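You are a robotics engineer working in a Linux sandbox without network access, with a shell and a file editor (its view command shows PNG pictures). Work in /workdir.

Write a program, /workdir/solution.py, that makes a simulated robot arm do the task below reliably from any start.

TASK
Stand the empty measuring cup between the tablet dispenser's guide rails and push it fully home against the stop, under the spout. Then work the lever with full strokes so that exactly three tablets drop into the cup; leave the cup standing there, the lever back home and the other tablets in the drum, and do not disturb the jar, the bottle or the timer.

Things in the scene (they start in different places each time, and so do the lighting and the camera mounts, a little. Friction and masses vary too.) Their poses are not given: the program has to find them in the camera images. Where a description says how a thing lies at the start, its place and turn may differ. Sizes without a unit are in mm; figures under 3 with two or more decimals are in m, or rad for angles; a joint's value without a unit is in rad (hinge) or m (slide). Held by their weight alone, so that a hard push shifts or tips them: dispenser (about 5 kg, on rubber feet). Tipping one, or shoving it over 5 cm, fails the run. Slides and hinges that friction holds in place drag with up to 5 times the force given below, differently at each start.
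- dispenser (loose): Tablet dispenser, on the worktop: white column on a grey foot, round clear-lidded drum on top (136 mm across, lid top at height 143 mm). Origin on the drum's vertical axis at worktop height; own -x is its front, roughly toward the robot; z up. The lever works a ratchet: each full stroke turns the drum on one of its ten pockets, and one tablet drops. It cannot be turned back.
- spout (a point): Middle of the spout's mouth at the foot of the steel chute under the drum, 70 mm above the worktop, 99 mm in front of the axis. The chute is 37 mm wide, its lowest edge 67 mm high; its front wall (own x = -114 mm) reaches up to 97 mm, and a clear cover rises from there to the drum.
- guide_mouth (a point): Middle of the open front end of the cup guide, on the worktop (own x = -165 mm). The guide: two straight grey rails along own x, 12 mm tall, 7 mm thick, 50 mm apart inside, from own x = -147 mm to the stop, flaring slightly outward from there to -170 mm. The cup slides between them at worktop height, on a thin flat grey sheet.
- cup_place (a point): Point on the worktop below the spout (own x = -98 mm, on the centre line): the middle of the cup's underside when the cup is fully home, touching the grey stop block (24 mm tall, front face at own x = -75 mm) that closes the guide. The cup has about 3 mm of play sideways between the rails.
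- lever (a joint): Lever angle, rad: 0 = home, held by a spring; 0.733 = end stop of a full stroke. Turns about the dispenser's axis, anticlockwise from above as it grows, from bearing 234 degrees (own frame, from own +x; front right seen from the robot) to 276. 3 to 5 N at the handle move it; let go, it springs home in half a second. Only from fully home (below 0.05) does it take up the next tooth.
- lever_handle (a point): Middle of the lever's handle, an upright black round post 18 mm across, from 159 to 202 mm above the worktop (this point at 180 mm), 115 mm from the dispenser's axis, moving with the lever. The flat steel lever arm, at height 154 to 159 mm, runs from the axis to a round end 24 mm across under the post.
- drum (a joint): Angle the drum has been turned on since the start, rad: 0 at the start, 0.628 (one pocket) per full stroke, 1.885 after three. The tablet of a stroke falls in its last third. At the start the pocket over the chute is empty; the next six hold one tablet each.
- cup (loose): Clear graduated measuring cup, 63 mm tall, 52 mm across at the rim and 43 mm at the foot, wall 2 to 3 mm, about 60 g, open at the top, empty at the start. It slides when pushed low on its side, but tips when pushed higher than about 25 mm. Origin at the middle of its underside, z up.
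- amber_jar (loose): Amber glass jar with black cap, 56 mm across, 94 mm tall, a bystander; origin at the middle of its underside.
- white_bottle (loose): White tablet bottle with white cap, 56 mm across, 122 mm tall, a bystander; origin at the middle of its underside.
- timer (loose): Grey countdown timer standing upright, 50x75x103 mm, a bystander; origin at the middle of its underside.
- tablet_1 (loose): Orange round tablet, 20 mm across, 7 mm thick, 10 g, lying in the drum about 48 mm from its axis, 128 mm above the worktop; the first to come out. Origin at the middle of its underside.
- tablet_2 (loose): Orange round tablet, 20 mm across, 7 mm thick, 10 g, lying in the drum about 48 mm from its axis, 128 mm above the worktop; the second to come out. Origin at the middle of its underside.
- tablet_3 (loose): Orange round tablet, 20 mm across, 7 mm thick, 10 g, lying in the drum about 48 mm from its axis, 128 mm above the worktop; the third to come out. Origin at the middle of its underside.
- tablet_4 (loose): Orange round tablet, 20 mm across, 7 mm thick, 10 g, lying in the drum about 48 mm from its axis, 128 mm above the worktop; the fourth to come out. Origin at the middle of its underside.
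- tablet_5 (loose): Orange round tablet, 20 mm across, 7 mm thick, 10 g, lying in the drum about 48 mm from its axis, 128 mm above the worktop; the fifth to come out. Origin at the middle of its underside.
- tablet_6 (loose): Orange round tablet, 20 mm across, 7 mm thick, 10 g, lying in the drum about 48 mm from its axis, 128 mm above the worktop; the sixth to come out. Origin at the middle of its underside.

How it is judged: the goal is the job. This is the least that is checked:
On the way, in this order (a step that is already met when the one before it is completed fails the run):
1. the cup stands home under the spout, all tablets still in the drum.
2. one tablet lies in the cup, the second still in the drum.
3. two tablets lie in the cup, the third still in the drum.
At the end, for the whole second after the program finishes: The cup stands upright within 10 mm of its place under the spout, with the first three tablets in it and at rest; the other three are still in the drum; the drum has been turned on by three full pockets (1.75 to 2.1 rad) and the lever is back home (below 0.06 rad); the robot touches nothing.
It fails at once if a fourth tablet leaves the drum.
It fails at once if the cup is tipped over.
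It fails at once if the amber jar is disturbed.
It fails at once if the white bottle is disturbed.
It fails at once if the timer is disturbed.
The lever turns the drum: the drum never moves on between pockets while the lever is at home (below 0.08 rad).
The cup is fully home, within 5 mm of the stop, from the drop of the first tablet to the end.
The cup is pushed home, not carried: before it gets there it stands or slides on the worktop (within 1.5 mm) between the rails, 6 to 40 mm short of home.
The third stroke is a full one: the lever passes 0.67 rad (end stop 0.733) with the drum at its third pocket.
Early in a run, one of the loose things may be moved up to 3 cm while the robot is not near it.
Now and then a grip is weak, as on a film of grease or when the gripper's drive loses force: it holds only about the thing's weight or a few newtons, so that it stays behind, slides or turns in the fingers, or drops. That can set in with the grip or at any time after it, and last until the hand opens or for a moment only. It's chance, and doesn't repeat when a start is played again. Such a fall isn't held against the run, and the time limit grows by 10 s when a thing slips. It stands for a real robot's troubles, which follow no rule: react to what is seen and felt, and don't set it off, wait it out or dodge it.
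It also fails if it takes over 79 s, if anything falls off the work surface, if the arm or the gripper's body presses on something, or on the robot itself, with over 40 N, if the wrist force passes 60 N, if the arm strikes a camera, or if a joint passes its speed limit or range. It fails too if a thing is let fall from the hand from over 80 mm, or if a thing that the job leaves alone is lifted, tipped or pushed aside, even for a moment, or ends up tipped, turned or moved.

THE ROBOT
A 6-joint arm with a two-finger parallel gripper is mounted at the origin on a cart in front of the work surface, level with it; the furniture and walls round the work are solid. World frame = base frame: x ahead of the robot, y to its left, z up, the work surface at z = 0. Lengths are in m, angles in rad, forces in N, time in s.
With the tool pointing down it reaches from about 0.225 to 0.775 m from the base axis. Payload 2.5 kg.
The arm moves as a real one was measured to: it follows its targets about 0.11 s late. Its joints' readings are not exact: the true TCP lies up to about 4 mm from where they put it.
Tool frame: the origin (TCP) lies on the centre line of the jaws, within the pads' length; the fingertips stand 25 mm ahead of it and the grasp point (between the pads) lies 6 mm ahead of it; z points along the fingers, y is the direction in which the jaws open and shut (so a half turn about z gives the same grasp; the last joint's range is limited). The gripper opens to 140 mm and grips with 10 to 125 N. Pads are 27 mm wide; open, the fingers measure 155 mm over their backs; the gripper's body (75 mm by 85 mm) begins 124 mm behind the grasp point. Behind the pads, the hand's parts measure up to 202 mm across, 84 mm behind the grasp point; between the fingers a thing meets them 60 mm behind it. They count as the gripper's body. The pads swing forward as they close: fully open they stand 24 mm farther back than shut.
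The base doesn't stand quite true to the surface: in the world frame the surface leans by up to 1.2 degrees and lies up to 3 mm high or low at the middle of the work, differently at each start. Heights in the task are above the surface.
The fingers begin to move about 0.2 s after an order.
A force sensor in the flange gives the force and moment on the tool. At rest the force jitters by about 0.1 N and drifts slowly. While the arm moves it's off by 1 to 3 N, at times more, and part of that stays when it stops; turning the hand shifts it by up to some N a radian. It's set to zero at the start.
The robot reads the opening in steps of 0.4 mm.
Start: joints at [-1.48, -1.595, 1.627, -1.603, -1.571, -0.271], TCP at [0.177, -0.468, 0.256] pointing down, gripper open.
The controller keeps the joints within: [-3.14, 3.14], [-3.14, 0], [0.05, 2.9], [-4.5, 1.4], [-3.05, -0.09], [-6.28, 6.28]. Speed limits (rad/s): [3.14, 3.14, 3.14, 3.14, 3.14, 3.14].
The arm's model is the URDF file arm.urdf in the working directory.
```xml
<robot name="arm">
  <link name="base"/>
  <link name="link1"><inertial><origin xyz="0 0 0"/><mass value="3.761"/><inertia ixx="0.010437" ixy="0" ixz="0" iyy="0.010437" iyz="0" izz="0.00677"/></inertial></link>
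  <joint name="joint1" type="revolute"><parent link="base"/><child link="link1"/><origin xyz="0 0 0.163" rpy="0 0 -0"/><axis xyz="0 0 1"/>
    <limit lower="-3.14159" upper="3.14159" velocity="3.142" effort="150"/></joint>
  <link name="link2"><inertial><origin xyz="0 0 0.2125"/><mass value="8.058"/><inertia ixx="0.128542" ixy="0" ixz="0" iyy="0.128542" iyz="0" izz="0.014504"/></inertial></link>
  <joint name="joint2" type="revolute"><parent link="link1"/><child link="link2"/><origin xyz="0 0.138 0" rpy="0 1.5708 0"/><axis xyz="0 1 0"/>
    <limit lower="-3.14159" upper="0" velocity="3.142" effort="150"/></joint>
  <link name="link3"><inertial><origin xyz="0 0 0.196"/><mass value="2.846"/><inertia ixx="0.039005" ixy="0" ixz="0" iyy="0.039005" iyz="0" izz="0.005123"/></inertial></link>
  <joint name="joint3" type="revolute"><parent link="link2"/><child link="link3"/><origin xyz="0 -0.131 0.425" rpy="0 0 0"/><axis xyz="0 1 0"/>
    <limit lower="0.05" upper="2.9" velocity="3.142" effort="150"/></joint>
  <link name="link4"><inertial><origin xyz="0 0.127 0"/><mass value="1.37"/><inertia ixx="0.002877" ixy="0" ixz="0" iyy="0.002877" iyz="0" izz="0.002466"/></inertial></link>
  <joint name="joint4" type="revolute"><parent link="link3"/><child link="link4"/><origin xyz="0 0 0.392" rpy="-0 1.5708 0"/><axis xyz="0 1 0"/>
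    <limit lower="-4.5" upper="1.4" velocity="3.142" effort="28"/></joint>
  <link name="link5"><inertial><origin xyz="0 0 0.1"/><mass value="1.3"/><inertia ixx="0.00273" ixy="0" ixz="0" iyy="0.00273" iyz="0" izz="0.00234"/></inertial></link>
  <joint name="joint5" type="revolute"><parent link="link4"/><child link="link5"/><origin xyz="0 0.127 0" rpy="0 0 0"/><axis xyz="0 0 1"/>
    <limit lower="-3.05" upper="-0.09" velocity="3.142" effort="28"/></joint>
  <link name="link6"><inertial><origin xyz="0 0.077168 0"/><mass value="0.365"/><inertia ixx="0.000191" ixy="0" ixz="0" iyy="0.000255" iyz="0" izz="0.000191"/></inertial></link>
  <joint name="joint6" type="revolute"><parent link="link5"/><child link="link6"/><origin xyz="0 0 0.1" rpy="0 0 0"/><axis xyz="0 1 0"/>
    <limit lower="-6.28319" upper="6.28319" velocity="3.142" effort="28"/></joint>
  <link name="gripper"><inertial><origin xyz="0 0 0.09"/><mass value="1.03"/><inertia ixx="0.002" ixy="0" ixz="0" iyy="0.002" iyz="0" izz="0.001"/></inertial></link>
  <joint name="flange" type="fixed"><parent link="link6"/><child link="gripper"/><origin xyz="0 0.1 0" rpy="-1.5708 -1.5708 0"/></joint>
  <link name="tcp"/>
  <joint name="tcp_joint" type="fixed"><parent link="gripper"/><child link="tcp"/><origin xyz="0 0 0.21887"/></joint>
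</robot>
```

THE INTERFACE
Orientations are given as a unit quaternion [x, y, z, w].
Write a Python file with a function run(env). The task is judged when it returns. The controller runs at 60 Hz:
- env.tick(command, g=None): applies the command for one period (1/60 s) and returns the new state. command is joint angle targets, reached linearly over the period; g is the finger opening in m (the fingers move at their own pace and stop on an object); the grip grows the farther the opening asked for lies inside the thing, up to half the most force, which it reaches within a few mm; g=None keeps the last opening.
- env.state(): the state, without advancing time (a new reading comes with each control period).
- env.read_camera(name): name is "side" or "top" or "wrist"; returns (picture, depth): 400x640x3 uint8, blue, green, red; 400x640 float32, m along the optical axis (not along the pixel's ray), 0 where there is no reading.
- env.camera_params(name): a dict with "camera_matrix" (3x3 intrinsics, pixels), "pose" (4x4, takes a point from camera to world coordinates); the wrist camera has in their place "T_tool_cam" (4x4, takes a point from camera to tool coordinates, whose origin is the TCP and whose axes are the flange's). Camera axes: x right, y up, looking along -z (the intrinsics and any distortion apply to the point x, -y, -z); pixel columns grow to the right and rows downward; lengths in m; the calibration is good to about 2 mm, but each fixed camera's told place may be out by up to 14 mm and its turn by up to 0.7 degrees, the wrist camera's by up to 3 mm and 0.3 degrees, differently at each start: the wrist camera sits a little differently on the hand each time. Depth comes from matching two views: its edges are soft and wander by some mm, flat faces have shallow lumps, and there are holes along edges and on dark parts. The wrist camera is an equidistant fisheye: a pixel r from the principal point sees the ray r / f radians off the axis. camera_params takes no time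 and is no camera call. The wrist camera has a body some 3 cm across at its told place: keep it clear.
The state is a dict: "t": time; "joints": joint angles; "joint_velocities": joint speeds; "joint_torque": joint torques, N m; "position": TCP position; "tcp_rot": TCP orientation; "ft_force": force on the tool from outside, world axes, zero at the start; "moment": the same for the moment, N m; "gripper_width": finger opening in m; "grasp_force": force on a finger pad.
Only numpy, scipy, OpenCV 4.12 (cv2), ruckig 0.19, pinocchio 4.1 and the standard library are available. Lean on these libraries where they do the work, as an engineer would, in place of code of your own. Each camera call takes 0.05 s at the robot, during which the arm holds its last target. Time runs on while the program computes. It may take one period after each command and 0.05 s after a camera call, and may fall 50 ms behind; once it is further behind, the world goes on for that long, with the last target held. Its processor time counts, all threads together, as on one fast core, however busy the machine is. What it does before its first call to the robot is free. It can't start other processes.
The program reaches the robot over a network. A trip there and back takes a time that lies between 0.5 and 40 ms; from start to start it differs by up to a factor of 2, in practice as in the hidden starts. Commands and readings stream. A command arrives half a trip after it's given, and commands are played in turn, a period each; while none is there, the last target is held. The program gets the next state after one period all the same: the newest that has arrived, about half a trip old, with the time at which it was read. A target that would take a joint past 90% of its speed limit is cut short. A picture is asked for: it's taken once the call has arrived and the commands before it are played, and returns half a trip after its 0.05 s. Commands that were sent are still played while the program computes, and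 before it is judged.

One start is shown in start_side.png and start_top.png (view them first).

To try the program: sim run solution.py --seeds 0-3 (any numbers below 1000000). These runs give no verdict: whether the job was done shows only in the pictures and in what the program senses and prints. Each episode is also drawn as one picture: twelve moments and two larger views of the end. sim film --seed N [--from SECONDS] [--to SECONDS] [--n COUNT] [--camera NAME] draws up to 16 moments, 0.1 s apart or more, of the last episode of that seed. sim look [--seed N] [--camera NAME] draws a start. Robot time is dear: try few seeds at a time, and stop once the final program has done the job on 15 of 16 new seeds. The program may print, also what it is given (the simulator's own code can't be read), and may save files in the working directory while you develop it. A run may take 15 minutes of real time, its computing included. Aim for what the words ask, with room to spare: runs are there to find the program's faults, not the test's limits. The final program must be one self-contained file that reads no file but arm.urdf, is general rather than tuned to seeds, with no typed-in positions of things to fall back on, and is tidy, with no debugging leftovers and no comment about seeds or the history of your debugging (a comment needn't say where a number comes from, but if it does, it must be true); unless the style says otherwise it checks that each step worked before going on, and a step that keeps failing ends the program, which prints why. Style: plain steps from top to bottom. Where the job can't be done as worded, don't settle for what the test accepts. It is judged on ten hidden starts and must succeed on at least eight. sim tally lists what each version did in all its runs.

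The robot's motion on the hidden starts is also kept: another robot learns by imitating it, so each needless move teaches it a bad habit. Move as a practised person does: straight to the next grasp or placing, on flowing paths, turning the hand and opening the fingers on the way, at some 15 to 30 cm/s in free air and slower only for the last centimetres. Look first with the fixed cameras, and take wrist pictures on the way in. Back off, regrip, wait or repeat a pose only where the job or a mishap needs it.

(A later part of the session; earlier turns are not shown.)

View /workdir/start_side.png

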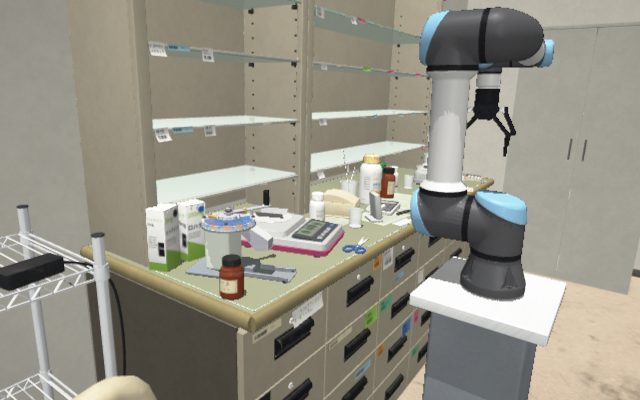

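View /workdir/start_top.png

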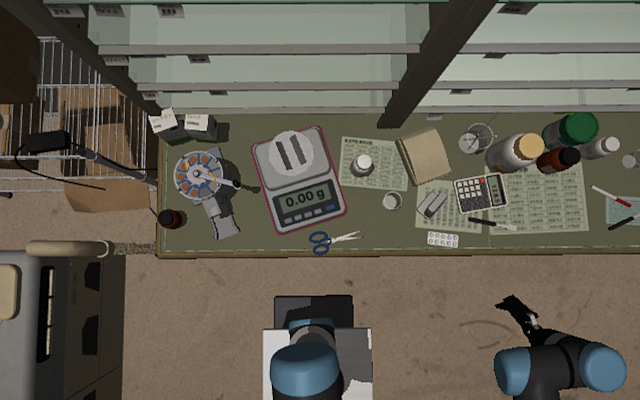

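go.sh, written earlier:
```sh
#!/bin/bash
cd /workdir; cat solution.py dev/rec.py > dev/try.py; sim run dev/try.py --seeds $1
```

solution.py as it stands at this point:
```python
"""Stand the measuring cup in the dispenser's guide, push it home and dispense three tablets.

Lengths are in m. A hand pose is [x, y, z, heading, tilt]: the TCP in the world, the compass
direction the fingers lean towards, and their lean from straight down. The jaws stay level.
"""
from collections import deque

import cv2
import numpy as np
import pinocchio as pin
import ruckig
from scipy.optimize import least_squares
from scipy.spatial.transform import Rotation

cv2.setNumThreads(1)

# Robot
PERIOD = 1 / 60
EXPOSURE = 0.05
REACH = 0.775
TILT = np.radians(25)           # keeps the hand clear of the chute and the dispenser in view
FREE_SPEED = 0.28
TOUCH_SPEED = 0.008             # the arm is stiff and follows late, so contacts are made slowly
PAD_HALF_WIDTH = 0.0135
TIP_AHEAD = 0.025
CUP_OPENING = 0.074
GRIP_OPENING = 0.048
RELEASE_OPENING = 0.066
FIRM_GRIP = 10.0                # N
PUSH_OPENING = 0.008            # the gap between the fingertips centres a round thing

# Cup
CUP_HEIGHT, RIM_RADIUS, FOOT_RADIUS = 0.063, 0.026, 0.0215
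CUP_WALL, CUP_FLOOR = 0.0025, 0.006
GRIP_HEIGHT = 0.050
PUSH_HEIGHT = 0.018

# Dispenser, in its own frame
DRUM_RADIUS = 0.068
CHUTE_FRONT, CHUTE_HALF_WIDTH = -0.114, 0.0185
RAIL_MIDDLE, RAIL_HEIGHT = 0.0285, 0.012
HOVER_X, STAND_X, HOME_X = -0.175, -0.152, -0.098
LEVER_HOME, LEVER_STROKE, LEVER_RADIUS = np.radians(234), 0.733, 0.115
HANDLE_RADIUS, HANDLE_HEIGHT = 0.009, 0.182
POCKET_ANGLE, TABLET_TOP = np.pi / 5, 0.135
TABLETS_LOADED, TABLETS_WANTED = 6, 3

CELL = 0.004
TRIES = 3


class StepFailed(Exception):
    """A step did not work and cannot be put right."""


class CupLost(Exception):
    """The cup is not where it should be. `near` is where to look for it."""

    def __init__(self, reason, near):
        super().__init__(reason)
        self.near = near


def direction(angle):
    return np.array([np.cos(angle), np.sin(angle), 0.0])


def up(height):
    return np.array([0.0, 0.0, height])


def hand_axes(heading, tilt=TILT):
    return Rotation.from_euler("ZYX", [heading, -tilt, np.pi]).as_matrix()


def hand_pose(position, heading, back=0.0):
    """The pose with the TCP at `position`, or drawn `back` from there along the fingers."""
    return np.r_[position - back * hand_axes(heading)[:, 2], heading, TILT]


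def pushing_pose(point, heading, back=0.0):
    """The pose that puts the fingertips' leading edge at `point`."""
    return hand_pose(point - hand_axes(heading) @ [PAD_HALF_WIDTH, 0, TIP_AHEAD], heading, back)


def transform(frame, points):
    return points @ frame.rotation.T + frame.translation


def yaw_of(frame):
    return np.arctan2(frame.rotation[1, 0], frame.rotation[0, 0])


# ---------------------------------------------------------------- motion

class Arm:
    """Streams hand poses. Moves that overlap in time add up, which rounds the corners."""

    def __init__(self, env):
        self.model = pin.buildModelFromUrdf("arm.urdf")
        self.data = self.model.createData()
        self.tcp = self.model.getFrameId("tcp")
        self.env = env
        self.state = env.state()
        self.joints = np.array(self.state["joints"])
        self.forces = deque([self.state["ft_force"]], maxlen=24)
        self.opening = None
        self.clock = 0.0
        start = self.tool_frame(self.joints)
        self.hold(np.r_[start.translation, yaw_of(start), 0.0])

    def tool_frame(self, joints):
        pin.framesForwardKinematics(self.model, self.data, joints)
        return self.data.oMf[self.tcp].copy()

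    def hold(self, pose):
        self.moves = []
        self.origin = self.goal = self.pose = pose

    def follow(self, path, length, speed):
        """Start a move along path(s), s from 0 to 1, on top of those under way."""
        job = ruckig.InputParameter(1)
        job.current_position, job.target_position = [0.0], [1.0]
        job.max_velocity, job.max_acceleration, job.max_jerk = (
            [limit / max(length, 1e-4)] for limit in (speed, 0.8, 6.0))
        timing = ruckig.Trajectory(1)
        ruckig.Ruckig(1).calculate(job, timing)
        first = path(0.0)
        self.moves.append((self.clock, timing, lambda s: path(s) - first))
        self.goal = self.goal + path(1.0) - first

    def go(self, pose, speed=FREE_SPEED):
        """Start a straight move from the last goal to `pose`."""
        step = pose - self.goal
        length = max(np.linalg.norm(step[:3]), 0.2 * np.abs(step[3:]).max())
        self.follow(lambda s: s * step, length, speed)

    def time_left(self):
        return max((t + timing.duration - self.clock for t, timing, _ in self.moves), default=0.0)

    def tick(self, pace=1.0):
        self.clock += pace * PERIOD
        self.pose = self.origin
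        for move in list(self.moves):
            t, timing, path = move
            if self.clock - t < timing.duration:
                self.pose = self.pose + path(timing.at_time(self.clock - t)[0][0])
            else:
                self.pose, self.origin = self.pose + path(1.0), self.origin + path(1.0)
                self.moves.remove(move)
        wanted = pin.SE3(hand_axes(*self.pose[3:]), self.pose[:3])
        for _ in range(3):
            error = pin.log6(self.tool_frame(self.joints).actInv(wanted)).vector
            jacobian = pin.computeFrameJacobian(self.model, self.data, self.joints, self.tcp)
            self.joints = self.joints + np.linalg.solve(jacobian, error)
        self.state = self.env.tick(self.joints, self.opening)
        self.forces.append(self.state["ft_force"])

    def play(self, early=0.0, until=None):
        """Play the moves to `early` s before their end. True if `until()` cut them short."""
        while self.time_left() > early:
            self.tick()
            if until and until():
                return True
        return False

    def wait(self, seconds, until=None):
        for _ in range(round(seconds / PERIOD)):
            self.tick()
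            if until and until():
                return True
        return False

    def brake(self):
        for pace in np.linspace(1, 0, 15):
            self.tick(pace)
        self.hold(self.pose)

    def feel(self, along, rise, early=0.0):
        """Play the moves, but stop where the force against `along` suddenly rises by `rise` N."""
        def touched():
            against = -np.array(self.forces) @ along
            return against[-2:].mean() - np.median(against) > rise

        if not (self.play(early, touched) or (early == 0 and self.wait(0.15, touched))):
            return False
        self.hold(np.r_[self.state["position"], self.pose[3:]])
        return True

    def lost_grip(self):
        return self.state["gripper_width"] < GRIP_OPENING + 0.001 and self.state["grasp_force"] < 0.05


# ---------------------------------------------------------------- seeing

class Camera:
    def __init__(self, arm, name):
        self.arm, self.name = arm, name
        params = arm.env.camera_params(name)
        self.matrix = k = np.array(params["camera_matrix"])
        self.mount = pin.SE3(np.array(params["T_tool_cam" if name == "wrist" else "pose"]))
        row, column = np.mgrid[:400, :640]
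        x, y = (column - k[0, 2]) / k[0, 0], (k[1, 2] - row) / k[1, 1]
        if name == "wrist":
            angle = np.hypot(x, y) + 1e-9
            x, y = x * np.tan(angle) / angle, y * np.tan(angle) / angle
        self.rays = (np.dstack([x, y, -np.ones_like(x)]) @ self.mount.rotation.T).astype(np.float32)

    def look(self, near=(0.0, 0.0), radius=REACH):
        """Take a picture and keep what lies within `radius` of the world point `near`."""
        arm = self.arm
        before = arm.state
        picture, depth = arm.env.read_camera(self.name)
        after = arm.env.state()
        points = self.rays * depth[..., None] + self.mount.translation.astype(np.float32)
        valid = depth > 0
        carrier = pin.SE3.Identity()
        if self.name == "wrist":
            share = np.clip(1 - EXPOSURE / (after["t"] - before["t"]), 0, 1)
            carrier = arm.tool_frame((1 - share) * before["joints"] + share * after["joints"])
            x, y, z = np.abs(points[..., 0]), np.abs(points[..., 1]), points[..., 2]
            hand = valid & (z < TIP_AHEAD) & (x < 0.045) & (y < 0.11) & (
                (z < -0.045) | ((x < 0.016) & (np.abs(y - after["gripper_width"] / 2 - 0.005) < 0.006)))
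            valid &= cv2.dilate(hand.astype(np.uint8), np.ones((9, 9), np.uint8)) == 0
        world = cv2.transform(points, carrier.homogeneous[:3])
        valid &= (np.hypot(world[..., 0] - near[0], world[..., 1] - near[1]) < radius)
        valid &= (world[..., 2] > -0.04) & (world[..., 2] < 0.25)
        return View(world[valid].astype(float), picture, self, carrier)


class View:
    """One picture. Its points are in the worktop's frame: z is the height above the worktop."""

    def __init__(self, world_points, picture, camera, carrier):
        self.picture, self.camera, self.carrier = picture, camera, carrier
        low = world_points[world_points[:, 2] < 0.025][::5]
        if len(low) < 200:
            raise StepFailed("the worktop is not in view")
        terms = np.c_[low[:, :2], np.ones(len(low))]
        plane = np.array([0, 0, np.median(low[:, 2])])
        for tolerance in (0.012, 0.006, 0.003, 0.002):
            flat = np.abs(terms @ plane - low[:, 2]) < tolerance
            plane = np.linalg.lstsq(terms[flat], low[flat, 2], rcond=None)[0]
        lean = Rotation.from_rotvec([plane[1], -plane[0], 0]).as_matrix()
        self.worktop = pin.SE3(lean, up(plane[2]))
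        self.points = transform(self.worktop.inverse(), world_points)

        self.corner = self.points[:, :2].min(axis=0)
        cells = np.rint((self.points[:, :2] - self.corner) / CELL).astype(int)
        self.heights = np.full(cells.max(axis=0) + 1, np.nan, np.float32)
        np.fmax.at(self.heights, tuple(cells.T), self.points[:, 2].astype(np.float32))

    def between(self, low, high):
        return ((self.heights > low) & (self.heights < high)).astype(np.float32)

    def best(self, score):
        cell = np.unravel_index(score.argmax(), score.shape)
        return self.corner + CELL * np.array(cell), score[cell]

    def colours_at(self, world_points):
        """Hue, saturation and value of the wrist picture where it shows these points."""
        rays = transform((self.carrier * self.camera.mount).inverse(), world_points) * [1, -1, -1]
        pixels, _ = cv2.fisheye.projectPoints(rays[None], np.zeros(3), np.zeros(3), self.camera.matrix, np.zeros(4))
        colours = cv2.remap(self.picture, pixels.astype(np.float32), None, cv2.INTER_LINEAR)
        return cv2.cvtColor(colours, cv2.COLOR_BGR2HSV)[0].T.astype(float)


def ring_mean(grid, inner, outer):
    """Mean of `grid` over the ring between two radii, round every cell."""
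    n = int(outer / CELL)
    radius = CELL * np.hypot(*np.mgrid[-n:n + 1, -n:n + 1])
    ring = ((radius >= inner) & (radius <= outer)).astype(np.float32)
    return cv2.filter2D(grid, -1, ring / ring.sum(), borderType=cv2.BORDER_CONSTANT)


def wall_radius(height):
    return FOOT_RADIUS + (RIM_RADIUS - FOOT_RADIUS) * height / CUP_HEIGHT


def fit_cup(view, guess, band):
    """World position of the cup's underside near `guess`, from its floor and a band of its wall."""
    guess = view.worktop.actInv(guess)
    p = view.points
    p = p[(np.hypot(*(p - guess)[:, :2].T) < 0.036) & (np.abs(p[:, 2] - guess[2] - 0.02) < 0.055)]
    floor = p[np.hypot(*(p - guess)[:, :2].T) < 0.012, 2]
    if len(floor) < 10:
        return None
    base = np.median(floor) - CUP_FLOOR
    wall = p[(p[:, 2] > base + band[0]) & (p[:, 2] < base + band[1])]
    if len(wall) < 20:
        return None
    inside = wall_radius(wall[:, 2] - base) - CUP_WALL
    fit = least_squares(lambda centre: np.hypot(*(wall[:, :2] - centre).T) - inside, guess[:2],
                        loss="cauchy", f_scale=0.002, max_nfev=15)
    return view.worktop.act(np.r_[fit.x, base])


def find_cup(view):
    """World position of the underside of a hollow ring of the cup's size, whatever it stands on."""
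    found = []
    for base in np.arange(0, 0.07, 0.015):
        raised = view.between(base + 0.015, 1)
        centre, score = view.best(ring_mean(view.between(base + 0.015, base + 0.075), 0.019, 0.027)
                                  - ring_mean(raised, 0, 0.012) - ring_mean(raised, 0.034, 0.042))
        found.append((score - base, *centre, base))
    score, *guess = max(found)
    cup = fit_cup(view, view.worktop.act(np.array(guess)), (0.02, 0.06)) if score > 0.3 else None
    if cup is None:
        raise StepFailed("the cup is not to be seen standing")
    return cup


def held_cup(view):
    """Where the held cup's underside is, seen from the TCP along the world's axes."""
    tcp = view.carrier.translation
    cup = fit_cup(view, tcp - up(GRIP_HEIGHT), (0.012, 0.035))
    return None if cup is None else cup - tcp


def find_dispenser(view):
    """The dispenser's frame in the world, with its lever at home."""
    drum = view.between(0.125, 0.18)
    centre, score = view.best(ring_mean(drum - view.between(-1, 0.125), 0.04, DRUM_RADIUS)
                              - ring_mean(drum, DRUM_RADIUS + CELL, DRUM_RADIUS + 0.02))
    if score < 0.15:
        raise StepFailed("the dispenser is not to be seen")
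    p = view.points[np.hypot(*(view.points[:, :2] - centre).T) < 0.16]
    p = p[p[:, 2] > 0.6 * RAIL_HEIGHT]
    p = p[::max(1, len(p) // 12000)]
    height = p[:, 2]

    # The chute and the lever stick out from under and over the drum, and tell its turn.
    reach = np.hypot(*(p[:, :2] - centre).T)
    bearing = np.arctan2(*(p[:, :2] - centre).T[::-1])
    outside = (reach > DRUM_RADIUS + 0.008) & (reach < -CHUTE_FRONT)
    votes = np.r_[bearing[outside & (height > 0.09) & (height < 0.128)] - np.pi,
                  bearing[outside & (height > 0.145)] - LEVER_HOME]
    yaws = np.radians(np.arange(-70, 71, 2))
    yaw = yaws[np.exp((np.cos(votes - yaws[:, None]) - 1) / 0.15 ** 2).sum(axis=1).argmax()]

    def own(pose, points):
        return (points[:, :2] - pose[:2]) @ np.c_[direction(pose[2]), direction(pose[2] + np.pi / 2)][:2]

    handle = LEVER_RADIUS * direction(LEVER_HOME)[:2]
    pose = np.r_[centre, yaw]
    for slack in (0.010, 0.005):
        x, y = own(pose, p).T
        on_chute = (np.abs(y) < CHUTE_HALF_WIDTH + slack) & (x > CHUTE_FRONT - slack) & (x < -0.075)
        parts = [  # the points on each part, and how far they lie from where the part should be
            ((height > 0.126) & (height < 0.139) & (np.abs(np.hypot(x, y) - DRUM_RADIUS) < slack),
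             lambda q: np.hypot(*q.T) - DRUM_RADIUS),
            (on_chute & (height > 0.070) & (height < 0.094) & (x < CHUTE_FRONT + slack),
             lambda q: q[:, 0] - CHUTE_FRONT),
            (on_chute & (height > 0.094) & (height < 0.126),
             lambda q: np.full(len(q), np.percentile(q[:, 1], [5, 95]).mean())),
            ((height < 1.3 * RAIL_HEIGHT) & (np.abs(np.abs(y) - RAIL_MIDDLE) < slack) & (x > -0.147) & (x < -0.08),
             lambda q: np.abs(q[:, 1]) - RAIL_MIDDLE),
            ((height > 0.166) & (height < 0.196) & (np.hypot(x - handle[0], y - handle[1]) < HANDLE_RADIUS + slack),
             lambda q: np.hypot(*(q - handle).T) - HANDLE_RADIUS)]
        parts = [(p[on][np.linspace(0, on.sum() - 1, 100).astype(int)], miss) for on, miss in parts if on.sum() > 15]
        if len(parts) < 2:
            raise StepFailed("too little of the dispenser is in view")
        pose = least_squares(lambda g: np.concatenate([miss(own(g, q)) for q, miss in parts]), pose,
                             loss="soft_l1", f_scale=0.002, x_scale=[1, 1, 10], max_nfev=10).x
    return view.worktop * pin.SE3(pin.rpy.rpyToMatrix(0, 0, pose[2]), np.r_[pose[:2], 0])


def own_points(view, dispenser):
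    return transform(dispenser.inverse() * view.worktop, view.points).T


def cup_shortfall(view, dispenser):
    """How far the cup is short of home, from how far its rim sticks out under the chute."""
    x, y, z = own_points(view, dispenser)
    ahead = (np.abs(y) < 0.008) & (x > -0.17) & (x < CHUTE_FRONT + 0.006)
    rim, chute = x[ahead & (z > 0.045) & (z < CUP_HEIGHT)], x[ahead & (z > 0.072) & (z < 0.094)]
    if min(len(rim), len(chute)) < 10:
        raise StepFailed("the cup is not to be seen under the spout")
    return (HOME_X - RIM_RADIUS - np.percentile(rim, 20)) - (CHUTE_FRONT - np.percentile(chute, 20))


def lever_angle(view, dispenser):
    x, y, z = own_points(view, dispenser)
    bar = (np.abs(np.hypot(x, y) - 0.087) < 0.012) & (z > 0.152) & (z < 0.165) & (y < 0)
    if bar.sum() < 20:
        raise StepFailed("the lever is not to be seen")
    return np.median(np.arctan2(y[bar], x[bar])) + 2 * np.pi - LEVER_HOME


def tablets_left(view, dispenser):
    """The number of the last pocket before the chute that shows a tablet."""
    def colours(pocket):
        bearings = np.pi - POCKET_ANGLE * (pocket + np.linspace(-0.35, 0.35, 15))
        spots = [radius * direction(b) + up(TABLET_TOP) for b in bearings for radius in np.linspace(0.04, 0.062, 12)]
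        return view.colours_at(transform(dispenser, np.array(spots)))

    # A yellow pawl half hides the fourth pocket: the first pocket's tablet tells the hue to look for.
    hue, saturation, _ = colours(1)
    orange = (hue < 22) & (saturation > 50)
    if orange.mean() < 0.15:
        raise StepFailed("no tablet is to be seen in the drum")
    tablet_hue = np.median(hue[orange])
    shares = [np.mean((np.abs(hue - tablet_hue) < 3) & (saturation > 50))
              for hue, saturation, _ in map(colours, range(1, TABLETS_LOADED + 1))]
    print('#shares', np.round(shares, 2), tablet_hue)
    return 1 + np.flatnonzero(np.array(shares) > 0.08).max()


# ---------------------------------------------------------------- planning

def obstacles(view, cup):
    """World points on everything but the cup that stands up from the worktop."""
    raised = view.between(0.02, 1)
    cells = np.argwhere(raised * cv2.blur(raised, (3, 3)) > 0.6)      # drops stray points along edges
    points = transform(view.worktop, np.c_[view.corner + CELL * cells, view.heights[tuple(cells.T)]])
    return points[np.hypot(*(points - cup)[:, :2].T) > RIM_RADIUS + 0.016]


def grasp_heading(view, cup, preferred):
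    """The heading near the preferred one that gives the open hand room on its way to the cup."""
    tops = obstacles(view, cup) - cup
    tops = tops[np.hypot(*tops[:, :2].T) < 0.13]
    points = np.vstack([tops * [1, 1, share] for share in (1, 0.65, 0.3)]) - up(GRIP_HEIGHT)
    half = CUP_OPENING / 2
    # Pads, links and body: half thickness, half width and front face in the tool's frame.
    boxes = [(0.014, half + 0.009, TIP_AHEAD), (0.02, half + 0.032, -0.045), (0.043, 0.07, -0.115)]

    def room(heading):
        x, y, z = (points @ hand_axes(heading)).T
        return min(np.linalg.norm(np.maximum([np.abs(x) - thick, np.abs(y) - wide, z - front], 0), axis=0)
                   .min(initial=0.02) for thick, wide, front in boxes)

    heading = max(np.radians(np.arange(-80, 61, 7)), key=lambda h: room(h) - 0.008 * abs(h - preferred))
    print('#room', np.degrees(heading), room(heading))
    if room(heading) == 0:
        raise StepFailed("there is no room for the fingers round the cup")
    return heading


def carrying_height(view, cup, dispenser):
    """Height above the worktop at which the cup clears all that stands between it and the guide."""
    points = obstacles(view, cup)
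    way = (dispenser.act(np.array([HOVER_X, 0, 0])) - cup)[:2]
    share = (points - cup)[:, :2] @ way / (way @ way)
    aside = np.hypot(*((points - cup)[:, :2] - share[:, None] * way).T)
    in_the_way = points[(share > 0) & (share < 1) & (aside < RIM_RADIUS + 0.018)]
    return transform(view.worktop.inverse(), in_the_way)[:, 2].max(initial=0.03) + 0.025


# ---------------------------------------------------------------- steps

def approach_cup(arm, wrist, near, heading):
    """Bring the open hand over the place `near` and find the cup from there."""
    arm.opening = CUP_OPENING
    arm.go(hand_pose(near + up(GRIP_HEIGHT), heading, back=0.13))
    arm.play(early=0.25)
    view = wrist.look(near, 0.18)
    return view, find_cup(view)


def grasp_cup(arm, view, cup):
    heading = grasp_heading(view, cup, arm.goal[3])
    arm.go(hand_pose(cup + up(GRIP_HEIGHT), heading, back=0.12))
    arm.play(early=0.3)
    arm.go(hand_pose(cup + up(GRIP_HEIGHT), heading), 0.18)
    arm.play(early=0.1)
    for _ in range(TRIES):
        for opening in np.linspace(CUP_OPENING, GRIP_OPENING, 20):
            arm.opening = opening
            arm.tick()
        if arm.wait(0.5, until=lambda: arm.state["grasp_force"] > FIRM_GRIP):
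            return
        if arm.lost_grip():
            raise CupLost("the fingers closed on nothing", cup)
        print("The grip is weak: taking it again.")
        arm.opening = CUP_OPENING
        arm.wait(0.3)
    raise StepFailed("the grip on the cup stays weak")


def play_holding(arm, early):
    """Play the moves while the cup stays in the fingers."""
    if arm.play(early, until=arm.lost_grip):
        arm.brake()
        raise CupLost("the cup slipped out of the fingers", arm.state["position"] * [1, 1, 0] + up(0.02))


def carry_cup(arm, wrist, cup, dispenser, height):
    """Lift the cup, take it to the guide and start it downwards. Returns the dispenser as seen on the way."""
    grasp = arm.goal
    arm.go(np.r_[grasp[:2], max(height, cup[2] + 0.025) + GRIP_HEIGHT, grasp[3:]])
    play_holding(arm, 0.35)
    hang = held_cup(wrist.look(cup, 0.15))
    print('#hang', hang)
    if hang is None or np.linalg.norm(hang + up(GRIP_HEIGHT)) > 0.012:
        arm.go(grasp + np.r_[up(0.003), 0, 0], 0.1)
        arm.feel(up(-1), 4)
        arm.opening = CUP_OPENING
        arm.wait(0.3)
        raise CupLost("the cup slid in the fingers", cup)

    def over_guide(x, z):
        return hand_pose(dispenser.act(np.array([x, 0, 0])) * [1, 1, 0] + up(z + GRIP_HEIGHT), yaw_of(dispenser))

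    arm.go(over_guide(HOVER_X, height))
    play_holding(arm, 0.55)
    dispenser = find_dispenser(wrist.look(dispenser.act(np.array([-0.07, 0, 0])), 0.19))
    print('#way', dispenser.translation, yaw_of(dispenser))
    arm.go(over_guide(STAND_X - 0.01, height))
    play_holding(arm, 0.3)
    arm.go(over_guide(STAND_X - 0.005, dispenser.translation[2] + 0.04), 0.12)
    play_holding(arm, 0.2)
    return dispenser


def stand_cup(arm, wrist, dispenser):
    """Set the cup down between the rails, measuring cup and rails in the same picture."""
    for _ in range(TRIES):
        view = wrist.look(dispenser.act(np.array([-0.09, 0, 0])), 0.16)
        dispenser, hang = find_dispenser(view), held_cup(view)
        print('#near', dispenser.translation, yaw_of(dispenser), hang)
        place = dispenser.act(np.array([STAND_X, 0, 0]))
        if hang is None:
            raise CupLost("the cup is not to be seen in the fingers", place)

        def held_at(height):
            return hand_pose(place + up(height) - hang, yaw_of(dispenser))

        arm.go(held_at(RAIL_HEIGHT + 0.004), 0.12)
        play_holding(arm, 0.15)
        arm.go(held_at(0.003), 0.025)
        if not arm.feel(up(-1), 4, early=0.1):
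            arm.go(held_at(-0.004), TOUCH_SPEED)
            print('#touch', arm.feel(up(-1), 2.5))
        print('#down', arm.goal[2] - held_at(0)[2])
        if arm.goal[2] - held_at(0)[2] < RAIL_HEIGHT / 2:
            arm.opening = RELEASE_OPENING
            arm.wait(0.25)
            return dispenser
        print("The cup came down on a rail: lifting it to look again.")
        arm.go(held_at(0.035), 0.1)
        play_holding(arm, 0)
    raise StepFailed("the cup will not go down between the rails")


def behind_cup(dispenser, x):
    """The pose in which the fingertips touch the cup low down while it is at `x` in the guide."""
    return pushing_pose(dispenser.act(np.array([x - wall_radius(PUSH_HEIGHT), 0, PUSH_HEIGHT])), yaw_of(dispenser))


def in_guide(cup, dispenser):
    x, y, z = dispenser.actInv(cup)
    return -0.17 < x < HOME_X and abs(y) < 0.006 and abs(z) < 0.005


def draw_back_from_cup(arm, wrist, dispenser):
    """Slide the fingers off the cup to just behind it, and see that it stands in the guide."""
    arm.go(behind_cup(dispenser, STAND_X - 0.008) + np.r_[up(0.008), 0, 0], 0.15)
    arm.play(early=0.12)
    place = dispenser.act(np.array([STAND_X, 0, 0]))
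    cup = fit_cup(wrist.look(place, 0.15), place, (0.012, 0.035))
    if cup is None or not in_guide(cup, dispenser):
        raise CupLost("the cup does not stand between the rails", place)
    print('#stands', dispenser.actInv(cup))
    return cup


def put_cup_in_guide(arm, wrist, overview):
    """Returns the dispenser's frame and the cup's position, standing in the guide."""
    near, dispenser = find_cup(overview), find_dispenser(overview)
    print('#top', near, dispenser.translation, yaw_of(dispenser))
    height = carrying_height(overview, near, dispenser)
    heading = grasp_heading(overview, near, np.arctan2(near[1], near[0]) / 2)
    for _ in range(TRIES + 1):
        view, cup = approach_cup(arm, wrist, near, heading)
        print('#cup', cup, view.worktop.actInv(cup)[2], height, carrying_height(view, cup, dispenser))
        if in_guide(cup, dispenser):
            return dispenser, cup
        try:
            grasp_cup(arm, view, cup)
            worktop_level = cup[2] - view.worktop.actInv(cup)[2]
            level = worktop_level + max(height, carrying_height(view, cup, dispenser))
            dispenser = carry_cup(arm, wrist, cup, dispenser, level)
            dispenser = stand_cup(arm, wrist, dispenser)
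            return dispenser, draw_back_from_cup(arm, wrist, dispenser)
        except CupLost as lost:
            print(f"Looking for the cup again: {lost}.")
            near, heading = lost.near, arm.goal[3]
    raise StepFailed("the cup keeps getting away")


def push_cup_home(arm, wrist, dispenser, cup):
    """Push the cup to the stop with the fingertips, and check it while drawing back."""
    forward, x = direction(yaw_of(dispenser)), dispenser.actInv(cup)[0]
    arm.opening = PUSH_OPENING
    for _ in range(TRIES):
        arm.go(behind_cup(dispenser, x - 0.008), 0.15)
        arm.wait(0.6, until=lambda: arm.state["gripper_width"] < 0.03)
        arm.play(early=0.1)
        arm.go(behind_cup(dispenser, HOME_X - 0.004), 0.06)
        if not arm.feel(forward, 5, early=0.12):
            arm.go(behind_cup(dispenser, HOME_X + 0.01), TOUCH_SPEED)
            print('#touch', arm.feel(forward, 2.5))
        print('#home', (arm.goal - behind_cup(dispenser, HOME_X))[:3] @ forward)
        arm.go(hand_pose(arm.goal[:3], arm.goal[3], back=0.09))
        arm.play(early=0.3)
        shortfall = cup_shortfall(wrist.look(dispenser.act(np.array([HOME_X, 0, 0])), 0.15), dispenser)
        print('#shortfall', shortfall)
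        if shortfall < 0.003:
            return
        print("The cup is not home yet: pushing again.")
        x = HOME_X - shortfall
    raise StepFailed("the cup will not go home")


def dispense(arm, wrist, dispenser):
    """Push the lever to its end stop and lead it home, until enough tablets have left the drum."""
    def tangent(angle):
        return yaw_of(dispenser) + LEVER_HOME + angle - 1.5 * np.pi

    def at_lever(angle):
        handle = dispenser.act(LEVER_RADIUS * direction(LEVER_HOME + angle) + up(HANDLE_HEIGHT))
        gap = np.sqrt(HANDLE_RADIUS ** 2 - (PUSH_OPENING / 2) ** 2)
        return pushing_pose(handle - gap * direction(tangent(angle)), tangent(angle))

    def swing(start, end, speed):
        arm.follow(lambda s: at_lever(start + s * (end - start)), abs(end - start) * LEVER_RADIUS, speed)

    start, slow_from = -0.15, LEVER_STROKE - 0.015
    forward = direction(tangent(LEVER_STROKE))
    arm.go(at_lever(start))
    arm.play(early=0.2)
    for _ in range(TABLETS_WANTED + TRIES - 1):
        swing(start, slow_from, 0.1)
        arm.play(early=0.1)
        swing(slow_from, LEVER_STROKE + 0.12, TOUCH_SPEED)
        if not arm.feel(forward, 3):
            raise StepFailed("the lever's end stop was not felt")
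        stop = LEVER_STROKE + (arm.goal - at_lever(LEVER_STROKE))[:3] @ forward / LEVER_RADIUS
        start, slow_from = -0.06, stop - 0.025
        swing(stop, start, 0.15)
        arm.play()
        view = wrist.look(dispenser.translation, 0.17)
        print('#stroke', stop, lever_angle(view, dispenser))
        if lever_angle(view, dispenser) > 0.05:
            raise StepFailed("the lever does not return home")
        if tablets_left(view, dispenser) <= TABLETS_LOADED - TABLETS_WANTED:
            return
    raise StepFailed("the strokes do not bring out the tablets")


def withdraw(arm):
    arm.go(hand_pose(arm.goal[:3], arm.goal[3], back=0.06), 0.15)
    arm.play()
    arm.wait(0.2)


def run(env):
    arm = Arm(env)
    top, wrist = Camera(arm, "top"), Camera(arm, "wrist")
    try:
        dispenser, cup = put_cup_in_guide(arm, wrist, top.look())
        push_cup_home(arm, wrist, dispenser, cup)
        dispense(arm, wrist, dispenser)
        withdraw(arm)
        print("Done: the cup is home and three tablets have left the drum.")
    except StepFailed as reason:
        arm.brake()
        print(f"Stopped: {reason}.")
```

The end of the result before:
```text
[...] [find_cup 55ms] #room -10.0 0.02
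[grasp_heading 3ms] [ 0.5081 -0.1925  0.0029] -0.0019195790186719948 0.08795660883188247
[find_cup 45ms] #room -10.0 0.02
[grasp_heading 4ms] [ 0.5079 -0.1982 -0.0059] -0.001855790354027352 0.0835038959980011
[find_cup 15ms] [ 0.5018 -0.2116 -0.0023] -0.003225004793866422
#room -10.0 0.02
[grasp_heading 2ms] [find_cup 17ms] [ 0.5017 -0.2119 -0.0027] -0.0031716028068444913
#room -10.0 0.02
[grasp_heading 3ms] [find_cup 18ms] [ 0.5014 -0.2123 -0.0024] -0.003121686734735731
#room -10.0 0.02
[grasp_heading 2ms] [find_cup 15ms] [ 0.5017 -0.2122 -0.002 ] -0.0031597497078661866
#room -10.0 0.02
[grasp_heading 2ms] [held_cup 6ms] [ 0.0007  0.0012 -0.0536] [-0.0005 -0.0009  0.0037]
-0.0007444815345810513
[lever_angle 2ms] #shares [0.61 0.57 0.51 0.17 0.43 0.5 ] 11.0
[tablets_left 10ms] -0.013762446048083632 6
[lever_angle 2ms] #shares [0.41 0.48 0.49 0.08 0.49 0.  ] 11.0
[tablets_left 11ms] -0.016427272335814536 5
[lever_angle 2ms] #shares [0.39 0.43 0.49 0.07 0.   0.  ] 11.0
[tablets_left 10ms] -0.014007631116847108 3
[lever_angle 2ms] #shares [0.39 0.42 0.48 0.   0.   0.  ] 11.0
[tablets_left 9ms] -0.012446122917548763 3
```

```bash
cd /workdir; python3 - <<'E'
s=open('solution.py').read()
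def rep(a,b):
    global s
    assert s.count(a)==1,(a,s.count(a)); s=s.replace(a,b)
rep("0.0025, 0.006","0.0025, 0.003")
rep('''        bearings = np.pi - POCKET_ANGLE * (pocket + np.linspace(-0.35, 0.35, 15))
        spots = [radius * direction(b) + up(TABLET_TOP) for b in bearings for radius in np.linspace(0.04, 0.062, 12)]
        return view.colours_at(transform(dispenser, np.array(spots)))
''','''        offset, radius = np.mgrid[-0.35:0.35:24j, 0.040:0.064:24j].reshape(2, -1)
        bearing = np.pi - POCKET_ANGLE * (pocket + offset)
        spots = np.c_[radius * np.cos(bearing), radius * np.sin(bearing), np.full_like(radius, TABLET_TOP)]
        return view.colours_at(transform(dispenser, spots))
''')
rep("> 0.08).max()","> 0.04).max()")
rep("    for _ in range(TABLETS_WANTED + TRIES - 1):","    for stroke in range(1, TABLETS_WANTED + TRIES):")
rep("        if tablets_left(view, dispenser) <= TABLETS_LOADED - TABLETS_WANTED:","        if min(stroke, TABLETS_LOADED - tablets_left(view, dispenser)) >= TABLETS_WANTED:")
open('solution.py','w').write(s)
E
dev/go.sh 1-3
```

```text
seed 1: stopped at 3.40 s: the force at the wrist passed 60 N (3.4 s, 0.07 s of it while the program computed)
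  peaks (forces smoothed over 0.04 s; joint_speed as a share of its limit): {'wrist_N': 66.17, 'joint_speed': 0.53}
  printed:
    #top [ 0.4544 -0.1311 -0.0006] [ 0.546   0.3541 -0.    ] 0.3970832952536868
    #room -10.0 0.01860606702424199
    #cup [ 0.4649 -0.1414  0.0026] 0.00017634773942798616 0.08372364342212676 0.07579402774572373
    #room 25.0 0.01868407804244702
seed 2: ran (24.3 s, 0.12 s of it while the program computed)
  peaks (forces smoothed over 0.04 s; joint_speed as a share of its limit): {'wrist_N': 11.08, 'joint_speed': 0.56}
  printed:
    #top [ 0.5898 -0.1666  0.0081] [0.5801 0.3176 0.014 ] 0.28948208082088034
    #room -59.00000000000001 0.02
    #cup [ 0.5907 -0.151  -0.0045] -0.00028162063039880456 0.09089377671480181 0.08466491252183914
    #room -59.00000000000001 0.02
    #hang [ 0.0009  0.0001 -0.05  ]
    #way [0.564  0.3208 0.0034] 0.29148754074721667
    #near [0.5638 0.317  0.0017] 0.27462756231851154 [ 0.0006  0.001  -0.05  ]
    #touch True
    #down 0.0005044049117265414
    #stands [-0.152  -0.0017 -0.0001]
    #touch True
    #home 0.0022727736119267667
    #shortfall -0.0013108338893669524
    #stroke 0.7849667278736555 -0.009123706000103482
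    #shares [0.42 0.47 0.49 0.14 0.49 0.  ] 11.0
    #stroke 0.7874788476948865 -0.007993719132577404
    #shares [0.39 0.43 0.49 0.14 0.   0.  ] 11.0
    #stroke 0.7870177700400374 -0.006678617007469079
    #shares [0.39 0.43 0.49 0.   0.   0.  ] 11.0
    Done: the cup is home and three tablets have left the drum.
    record 3 t 22.9333
seed 3: ran (24.57 s, 0.18 s of it while the program computed)
  peaks (forces smoothed over 0.04 s; joint_speed as a share of its limit): {'wrist_N': 11.82, 'joint_speed': 0.53}
  printed:
    #top [ 0.5294 -0.24    0.0008] [ 0.5636  0.288  -0.0004] 0.4296549417086621
    #room 11.0 0.019509449546270423
    #cup [ 0.5504 -0.2277 -0.0015] -0.00010496979410507326 0.0845509111881256 0.14798142910003662
    #room 32.0 0.01590764297180383
    #hang [-0.0026 -0.0007 -0.0503]
    #way [0.5595 0.306  0.0028] 0.4491512742077581
    #near [0.5583 0.3034 0.0007] 0.44287960948287275 [-0.0029 -0.0002 -0.0503]
    #touch True
    #down 0.0002147878628737318
    #stands [-0.1519 -0.0019 -0.0001]
    #touch True
    #home 0.00078723967394063
    #shortfall -0.0004807145402101337
    #stroke 0.7705536865534822 -0.011442470374531943
    #shares [0.38 0.44 0.48 0.13 0.46 0.  ] 11.0
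    #stroke 0.7746267637829044 -0.00922029897042087
    #shares [0.38 0.43 0.48 0.12 0.   0.  ] 11.0
    #stroke 0.7788379580782305 -0.009197127596321408
    #shares [0.39 0.43 0.48 0.   0.   0.  ] 11.0
    Done: the cup is home and three tablets have left the drum.
    record 2 t 23.1917
seed 1 drawn, picture: /workdir/pics/film_13_1.png
seed 2 drawn, picture: /workdir/pics/film_13_2.png
seed 3 drawn, picture: /workdir/pics/film_13_3.png
3 run
```

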